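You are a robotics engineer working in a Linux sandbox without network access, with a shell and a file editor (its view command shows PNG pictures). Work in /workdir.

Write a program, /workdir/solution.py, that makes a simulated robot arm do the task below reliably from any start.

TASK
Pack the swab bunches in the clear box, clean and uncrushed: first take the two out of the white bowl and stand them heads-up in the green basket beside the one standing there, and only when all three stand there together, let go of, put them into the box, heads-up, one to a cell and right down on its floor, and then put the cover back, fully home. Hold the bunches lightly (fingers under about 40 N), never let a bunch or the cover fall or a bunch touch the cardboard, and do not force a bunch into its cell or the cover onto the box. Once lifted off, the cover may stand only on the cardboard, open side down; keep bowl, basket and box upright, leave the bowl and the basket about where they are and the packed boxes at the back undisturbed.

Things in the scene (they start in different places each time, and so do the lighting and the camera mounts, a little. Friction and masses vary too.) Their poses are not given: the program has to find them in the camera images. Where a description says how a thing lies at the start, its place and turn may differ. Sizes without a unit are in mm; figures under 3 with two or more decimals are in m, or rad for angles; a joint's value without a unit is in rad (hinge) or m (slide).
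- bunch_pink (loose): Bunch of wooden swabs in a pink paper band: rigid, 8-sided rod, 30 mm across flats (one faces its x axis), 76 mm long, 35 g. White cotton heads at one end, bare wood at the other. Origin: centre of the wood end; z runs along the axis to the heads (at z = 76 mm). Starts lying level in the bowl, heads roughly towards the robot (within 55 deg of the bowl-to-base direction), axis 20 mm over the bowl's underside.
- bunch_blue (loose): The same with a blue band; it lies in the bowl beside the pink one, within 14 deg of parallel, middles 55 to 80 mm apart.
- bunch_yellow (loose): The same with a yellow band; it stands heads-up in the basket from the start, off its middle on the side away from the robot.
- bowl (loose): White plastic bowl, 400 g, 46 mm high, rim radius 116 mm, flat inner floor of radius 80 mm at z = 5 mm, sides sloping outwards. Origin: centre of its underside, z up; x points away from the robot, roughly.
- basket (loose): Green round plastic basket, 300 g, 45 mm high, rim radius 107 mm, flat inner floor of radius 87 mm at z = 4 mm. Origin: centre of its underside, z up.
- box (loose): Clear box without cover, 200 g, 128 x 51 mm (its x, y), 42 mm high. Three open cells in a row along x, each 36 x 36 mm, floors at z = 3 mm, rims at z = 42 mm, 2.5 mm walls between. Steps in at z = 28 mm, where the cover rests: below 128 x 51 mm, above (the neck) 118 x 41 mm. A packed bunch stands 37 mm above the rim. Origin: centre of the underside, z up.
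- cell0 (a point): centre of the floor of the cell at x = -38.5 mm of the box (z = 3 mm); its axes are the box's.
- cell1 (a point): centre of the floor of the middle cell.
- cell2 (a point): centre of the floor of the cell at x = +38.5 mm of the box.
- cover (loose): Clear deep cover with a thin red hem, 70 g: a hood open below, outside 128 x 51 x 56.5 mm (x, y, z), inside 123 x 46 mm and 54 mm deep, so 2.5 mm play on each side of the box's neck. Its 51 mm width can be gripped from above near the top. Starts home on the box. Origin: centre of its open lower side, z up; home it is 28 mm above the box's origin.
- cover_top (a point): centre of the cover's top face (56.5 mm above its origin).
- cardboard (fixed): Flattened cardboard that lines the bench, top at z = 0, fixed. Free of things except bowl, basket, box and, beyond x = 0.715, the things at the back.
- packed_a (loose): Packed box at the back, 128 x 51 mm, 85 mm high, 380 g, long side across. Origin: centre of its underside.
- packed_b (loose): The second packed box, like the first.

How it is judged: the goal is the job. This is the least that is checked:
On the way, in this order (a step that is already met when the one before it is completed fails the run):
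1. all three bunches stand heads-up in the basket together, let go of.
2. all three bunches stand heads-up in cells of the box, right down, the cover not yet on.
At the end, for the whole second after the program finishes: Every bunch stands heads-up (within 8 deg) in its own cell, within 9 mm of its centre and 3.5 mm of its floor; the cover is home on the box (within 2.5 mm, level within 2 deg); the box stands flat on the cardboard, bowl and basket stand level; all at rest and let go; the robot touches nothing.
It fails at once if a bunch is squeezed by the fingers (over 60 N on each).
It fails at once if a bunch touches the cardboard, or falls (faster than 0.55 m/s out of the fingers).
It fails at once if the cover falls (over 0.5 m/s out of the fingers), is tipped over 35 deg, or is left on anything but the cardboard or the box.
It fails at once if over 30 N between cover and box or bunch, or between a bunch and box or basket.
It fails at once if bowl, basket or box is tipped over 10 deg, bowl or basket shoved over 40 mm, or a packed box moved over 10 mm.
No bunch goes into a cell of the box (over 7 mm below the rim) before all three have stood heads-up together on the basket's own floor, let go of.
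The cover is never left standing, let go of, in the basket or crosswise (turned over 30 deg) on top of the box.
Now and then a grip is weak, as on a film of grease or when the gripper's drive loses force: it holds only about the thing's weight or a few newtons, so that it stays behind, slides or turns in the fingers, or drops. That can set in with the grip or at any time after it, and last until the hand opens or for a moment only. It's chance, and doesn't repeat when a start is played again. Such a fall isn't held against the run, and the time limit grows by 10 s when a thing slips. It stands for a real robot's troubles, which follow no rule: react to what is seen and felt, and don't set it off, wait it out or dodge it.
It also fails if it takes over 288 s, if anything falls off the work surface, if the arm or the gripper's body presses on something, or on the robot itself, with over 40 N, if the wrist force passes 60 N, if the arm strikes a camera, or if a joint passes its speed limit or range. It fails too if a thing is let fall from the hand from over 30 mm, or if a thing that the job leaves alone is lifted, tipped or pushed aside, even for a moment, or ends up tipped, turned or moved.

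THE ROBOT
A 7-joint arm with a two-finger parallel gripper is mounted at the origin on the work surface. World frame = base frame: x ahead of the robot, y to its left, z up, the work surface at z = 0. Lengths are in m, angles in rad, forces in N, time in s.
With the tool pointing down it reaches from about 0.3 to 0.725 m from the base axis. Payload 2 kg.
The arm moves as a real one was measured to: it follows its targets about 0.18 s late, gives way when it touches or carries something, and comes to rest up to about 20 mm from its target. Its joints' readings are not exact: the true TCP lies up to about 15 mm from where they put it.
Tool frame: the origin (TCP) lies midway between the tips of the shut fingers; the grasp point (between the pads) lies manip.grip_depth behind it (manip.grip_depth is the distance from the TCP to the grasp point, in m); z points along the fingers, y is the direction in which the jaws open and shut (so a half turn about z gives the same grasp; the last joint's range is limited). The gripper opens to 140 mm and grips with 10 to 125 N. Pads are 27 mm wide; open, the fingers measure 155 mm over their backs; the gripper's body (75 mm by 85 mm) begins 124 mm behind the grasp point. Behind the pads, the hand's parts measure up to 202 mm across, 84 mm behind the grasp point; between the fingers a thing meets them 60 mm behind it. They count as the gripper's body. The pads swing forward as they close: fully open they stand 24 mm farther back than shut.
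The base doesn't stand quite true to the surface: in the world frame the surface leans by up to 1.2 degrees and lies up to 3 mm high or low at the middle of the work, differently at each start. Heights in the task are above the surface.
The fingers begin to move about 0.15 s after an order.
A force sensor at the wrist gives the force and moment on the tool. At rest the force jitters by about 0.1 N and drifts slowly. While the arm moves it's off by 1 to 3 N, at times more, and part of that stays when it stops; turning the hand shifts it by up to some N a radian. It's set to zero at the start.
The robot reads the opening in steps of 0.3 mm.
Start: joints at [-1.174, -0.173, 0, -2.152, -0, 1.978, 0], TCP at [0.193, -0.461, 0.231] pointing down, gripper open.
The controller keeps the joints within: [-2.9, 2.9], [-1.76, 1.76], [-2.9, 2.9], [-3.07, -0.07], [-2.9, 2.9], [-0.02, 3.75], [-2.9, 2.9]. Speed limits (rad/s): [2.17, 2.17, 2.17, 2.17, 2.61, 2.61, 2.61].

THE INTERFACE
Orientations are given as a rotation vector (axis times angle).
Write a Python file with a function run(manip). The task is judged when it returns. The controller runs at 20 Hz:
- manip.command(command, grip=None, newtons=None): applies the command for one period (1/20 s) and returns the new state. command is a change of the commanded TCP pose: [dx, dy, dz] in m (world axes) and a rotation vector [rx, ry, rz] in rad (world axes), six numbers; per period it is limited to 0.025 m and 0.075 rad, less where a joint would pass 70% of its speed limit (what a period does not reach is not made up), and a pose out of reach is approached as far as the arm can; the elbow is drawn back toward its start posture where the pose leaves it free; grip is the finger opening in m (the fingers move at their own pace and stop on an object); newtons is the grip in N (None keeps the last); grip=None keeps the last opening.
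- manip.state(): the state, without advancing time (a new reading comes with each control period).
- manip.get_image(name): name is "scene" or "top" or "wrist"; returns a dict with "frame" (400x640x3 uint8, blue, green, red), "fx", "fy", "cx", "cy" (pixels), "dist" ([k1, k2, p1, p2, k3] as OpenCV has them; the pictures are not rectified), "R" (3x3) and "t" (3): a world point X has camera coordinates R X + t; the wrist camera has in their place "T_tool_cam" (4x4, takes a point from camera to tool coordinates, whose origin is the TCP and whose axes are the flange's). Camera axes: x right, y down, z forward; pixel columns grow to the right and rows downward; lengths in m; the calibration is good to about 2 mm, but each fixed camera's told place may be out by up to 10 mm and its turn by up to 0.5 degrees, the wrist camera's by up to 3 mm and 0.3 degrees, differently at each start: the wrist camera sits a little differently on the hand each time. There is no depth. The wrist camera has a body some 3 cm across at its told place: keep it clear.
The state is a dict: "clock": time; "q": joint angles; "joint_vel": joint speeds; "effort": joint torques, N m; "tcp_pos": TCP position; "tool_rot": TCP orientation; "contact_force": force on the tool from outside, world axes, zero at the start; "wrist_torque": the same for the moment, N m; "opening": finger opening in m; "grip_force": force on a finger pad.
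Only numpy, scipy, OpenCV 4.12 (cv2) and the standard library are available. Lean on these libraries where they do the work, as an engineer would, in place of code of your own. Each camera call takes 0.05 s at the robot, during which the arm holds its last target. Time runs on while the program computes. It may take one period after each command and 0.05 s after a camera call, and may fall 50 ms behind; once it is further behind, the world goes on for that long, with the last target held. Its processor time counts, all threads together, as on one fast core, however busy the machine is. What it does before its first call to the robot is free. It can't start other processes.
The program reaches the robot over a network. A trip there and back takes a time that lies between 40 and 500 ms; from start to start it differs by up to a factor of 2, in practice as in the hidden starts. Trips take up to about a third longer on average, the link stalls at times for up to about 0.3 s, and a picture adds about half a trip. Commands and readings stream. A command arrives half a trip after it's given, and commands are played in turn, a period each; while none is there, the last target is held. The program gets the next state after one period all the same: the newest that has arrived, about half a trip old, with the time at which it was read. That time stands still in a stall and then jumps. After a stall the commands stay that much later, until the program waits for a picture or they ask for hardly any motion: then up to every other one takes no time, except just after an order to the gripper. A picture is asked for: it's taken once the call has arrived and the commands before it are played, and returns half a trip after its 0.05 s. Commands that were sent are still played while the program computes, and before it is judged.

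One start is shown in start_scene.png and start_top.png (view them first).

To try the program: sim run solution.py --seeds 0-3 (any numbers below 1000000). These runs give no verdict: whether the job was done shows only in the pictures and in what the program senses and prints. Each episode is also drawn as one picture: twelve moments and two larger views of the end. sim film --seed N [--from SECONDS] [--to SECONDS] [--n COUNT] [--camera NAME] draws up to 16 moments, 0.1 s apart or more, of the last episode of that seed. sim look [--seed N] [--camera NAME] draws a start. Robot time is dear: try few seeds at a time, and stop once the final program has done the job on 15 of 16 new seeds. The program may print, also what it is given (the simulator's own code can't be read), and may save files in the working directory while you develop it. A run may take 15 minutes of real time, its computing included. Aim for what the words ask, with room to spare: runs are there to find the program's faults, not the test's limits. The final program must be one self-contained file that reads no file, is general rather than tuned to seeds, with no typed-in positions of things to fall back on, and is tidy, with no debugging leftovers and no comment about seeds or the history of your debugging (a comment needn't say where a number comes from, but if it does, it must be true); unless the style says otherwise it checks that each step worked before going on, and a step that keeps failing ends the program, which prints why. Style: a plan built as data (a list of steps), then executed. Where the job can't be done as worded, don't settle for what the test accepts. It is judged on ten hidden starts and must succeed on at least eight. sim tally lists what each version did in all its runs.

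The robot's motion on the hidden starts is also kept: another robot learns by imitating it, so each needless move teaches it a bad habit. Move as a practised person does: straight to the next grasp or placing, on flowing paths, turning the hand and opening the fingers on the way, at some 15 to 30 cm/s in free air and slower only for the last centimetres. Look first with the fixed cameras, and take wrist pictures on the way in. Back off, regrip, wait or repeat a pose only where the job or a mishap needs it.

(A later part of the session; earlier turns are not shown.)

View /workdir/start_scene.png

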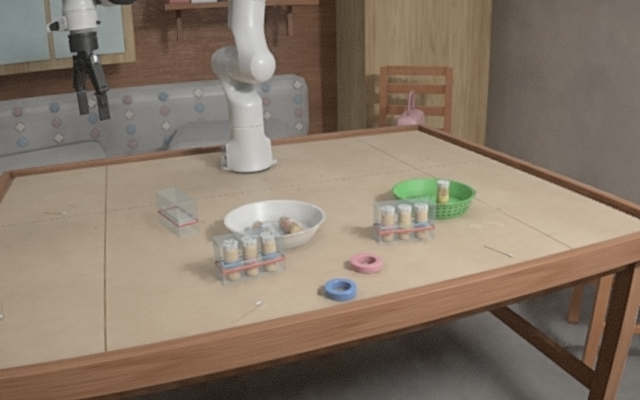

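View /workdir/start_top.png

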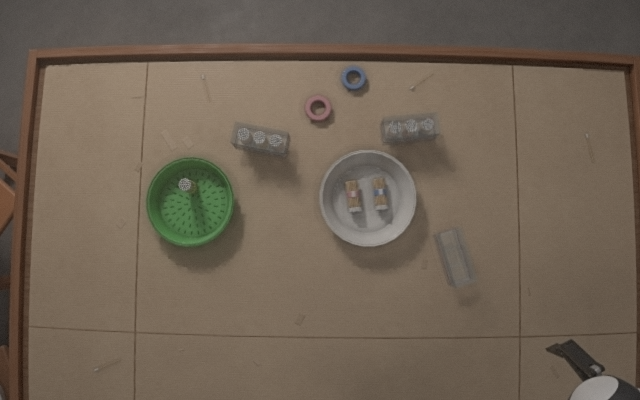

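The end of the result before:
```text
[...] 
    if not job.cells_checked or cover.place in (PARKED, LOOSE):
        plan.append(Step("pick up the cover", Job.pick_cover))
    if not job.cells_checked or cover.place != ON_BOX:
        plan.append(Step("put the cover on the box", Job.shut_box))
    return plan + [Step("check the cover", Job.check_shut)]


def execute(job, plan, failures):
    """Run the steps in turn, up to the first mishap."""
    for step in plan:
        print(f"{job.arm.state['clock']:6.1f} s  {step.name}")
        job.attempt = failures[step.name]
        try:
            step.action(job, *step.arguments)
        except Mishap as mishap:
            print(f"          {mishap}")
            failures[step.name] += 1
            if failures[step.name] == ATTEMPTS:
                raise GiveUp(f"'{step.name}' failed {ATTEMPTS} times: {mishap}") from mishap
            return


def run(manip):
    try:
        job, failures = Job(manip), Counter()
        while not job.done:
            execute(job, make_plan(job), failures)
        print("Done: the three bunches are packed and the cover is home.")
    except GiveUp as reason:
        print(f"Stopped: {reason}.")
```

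```bash
cd /workdir && cat > t9.py <<'E'
exec(open('dev.py').read())
D=pickle.load(open('d/s00.pkl','rb'));print(type(D),D.keys() if isinstance(D,dict) else len(D))
E
timeout 60 python3 t9.py; cat t1.py | head -30; sim tally
```

```text
<class 'tuple'> 2
exec(open('dev.py').read())
O=[];F=[]
for f in sorted(glob.glob('d/s*.pkl')):
    s,im=pickle.load(open(f,'rb'));t=time.process_time()
    L=Lens(im['top']);v=View(L,im['top']['frame'],fixed_eye(im['top']))
    bowl,basket=find_dishes(v);hide=[apply(bowl,BOWL_HULL),apply(basket,BASKET_HULL)]
    B=sorted(find_boxes(v,hide,3),key=lambda T:T[0,3]);r=fit(v,shut_box_model,B[0],ON_BENCH,.012,hide)
    U=find_bunches(v,bowl,basket,[apply(T,SHUT_BOX_HULL) for T in [r.pose]+B[1:]])
    print(f[3:5],bowl[:2,3],basket[:2,3],r.pose[:2,3],round(heading(r.pose[:,0]),2),round(r.quality,2),[T[:2,3].round(2).tolist() for T in B[1:]],[(round(float(u.quality),2),int(stands(u.pose)),round(float(heading(u.pose[:,2])),1)) for u in U],round(time.process_time()-t,2))
    O.append(overlay(L,im['top']['frame'],v,[(bowl_model,bowl),(basket_model,basket),(shut_box_model,r.pose)]+[(heads_model if stands(u.pose) else bunch_model,u.pose) for u in U[:3]],(100,100,520,330),2))
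sheet(O[:6],2)
version 1, p0.py: 2 runs, on seeds 0-1; peak wrist force 0 N, highest fall 0 mm, largest shift of a thing to be left alone 0 mm
version 2, p1.py: 1 runs, on seeds 0; peak wrist force 2 N, highest fall 0 mm, largest shift of a thing to be left alone 10 mm
version 3, p2.py: 1 runs, on seeds 0; peak wrist force 1 N, highest fall 0 mm, largest shift of a thing to be left alone 0 mm
version 4, p0.py: 24 runs, on seeds 0-23; peak wrist force 0 N, highest fall 0 mm, largest shift of a thing to be left alone 0 mm
version 5, wrapped.py: 1 runs, on seeds 0; peak wrist force 6 N, highest fall 0 mm, largest shift of a thing to be left alone 0 mm
version 6, wrapped.py: 1 runs, on seeds 0; peak wrist force 7 N, highest fall 0 mm, largest shift of a thing to be left alone 0 mm
version 7, wrapped.py: 1 runs, on seeds 0; peak wrist force 5 N, highest fall 0 mm, largest shift of a thing to be left alone 0 mm
version 8, wrapped.py: 1 runs, on seeds 0; peak wrist force 5 N, highest fall 0 mm, largest shift of a thing to be left alone 0 mm
version 9, wrapped.py: 1 runs, on seeds 0; peak wrist force 6 N, highest fall 0 mm, largest shift of a thing to be left alone 0 mm
version 10, wrapped.py: 4 runs, on seeds 1-4; peak wrist force 8 N, highest fall 0 mm, largest shift of a thing to be left alone 0 mm
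The program as it stands hasn't run.
```

```bash
cd /workdir && cat > t9.py <<'E'
exec(open('dev.py').read())
class M0:
    def __init__(s,k):s.s,s.im=pickle.load(open(f'd/s{k:02d}.pkl','rb'))
    def state(s):return s.s
    def get_image(s,n):return s.im[n]
def ik(q,T):
    S=kinematics(q)[0];st=twist(S,T)
    for k in range(1,21):q=joints_for(q,moved(S,st*k/20),2)
    return q
for k in range(24):
    j=Job(M0(k));q=ik(j.arm.q,hand(j.box[:3,3]+.15*UP,0))
    print(k,'bowl',j.bowl[:2,3].round(2),'basket',j.basket[:2,3].round(2),'box',j.box[:2,3].round(2),round(heading(j.box[:,0]),2),end=' ')
    for b in j.those(LOOSE):
        p=apply(b.pose,.05*UP);y=heading(-b.pose[:,2])
        print('| r %.2f rel %.2f'%(norm(p[:2]),wrap(y-heading(p))),[ik(q,hand(p+.075*UP-.02*level(y),y,np.radians(t)))[[3,5]].round(1).tolist() for t in (25,15)],end=' ')
    print()
E
timeout 300 python3 t9.py
```

```text
0 bowl [0.56 0.36] basket [ 0.63 -0.03] box [ 0.48 -0.23] -0.0 | r 0.68 rel -0.55 [[-2.2, 2.6], [-2.0, 2.5]] | r 0.63 rel -0.54 [[-2.3, 2.7], [-2.2, 2.5]] 
1 bowl [ 0.58 -0.  ] basket [0.48 0.39] box [ 0.51 -0.19] 0.32 | r 0.59 rel 0.07 [[-2.6, 3.0], [-2.4, 2.7]] | r 0.57 rel 0.02 [[-2.7, 3.0], [-2.5, 2.7]] 
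2 bowl [0.54 0.28] basket [0.68 0.  ] box [ 0.5  -0.23] -0.38 | r 0.63 rel -0.65 [[-2.3, 2.6], [-2.2, 2.5]] | r 0.59 rel -0.35 [[-2.6, 2.9], [-2.4, 2.7]] 
3 bowl [0.53 0.05] basket [0.57 0.32] box [ 0.49 -0.2 ] 0.53 | r 0.52 rel 0.05 [[-2.8, 3.0], [-2.7, 2.7]] | r 0.53 rel 0.10 [[-2.8, 3.0], [-2.6, 2.7]] 
4 bowl [0.55 0.24] basket [ 0.65 -0.  ] box [ 0.49 -0.13] 0.37 | r 0.63 rel -0.88 [[-2.2, 2.4], [-2.1, 2.4]] | r 0.58 rel -0.62 [[-2.5, 2.7], [-2.4, 2.6]] 
5 bowl [ 0.65 -0.05] basket [0.6  0.27] box [ 0.45 -0.28] 0.23 | r 0.66 rel -0.20 [[-2.4, 2.9], [-2.2, 2.6]] | r 0.64 rel -0.17 [[-2.4, 2.9], [-2.2, 2.6]] 
6 bowl [0.49 0.35] basket [0.56 0.1 ] box [ 0.6 -0.2] 0.65 | r 0.62 rel -0.76 [[-2.3, 2.5], [-2.2, 2.5]] | r 0.59 rel -0.57 [[-2.5, 2.7], [-2.4, 2.6]] 
7 bowl [0.47 0.09] basket [0.47 0.36] box [ 0.45 -0.17] -0.3 | r 0.48 rel -0.40 [[-2.9, 2.9], [-2.7, 2.7]] | r 0.46 rel -0.09 [[-3.0, 3.0], [-2.8, 2.7]] 
8 bowl [0.44 0.26] basket [ 0.55 -0.03] box [ 0.57 -0.33] -0.55 | r 0.52 rel -0.50 [[-2.7, 2.9], [-2.6, 2.7]] | r 0.50 rel -0.36 [[-2.9, 2.9], [-2.7, 2.7]] 
9 bowl [0.51 0.09] basket [0.46 0.36] box [ 0.57 -0.25] 0.42 | r 0.50 rel 0.06 [[-2.9, 3.0], [-2.7, 2.7]] | r 0.53 rel 0.28 [[-2.8, 2.9], [-2.6, 2.7]] 
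10 bowl [0.48 0.19] basket [0.65 0.01] box [ 0.59 -0.19] 0.34 | r 0.54 rel -0.69 [[-2.6, 2.7], [-2.5, 2.6]] | r 0.50 rel -0.69 [[-2.7, 2.8], [-2.6, 2.6]] 
11 bowl [0.44 0.36] basket [0.56 0.11] box [ 0.39 -0.33] -0.44 | r 0.59 rel -0.82 [[-2.4, 2.7], [-2.3, 2.4]] | r 0.54 rel -0.75 [[-2.6, 2.7], [-2.5, 2.6]] 
12 bowl [0.5  0.02] basket [0.58 0.31] box [ 0.67 -0.12] -0.22 | r 0.51 rel -0.39 [[-2.8, 2.9], [-2.7, 2.7]] | r 0.48 rel -0.14 [[-2.9, 3.0], [-2.8, 2.7]] 
13 bowl [ 0.55 -0.08] basket [0.61 0.29] box [ 0.55 -0.32] 0.14 | r 0.55 rel -0.17 [[-2.7, 3.0], [-2.5, 2.7]] | r 0.55 rel 0.01 [[-2.8, 3.0], [-2.6, 2.7]] 
14 bowl [0.51 0.09] basket [0.47 0.36] box [ 0.63 -0.21] 0.03 | r 0.51 rel 0.26 [[-2.8, 2.9], [-2.7, 2.7]] | r 0.53 rel 0.26 [[-2.8, 2.9], [-2.6, 2.7]] 
15 bowl [0.5  0.22] basket [ 0.56 -0.12] box [ 0.48 -0.32] 0.03 | r 0.57 rel -0.92 [[-2.4, 2.5], [-2.3, 2.5]] | r 0.52 rel -0.88 [[-2.6, 2.7], [-2.5, 2.5]] 
16 bowl [ 0.62 -0.06] basket [0.58 0.29] box [ 0.55 -0.3 ] -0.49 | r 0.63 rel -0.25 [[-2.5, 2.9], [-2.3, 2.6]] | r 0.61 rel -0.04 [[-2.5, 3.0], [-2.4, 2.7]] 
17 bowl [0.5  0.29] basket [ 0.49 -0.03] box [ 0.55 -0.24] 0.14 | r 0.56 rel -0.44 [[-2.6, 2.9], [-2.5, 2.7]] | r 0.59 rel -0.70 [[-2.4, 2.6], [-2.3, 2.5]] 
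18 bowl [ 0.54 -0.02] basket [0.59 0.21] box [ 0.43 -0.35] -0.12 | r 0.53 rel -0.17 [[-2.8, 3.0], [-2.6, 2.7]] | r 0.53 rel -0.09 [[-2.8, 3.0], [-2.6, 2.7]] 
19 bowl [0.58 0.1 ] basket [0.44 0.3 ] box [ 0.5  -0.32] 0.3 | r 0.60 rel -0.24 [[-2.6, 2.9], [-2.4, 2.7]] | r 0.58 rel -0.19 [[-2.6, 3.0], [-2.5, 2.7]] 
20 bowl [ 0.66 -0.11] basket [0.47 0.26] box [ 0.49 -0.38] -0.17 | r 0.65 rel 0.03 [[-2.4, 3.0], [-2.2, 2.6]] | r 0.66 rel 0.28 [[-2.3, 2.9], [-2.2, 2.6]] 
21 bowl [0.5  0.21] basket [ 0.64 -0.09] box [ 0.49 -0.38] -0.65 | r 0.55 rel -0.58 [[-2.6, 2.8], [-2.5, 2.6]] | r 0.51 rel -0.62 [[-2.7, 2.8], [-2.6, 2.6]] 
22 bowl [ 0.57 -0.08] basket [0.55 0.28] box [ 0.63 -0.26] 0.27 | r 0.57 rel -0.10 [[-2.7, 3.0], [-2.5, 2.7]] | r 0.57 rel 0.01 [[-2.7, 3.0], [-2.5, 2.7]] 
23 bowl [0.47 0.27] basket [0.65 0.07] box [ 0.53 -0.22] 0.22 | r 0.57 rel -0.78 [[-2.5, 2.6], [-2.4, 2.5]] | r 0.52 rel -0.56 [[-2.7, 2.9], [-2.6, 2.6]]
```

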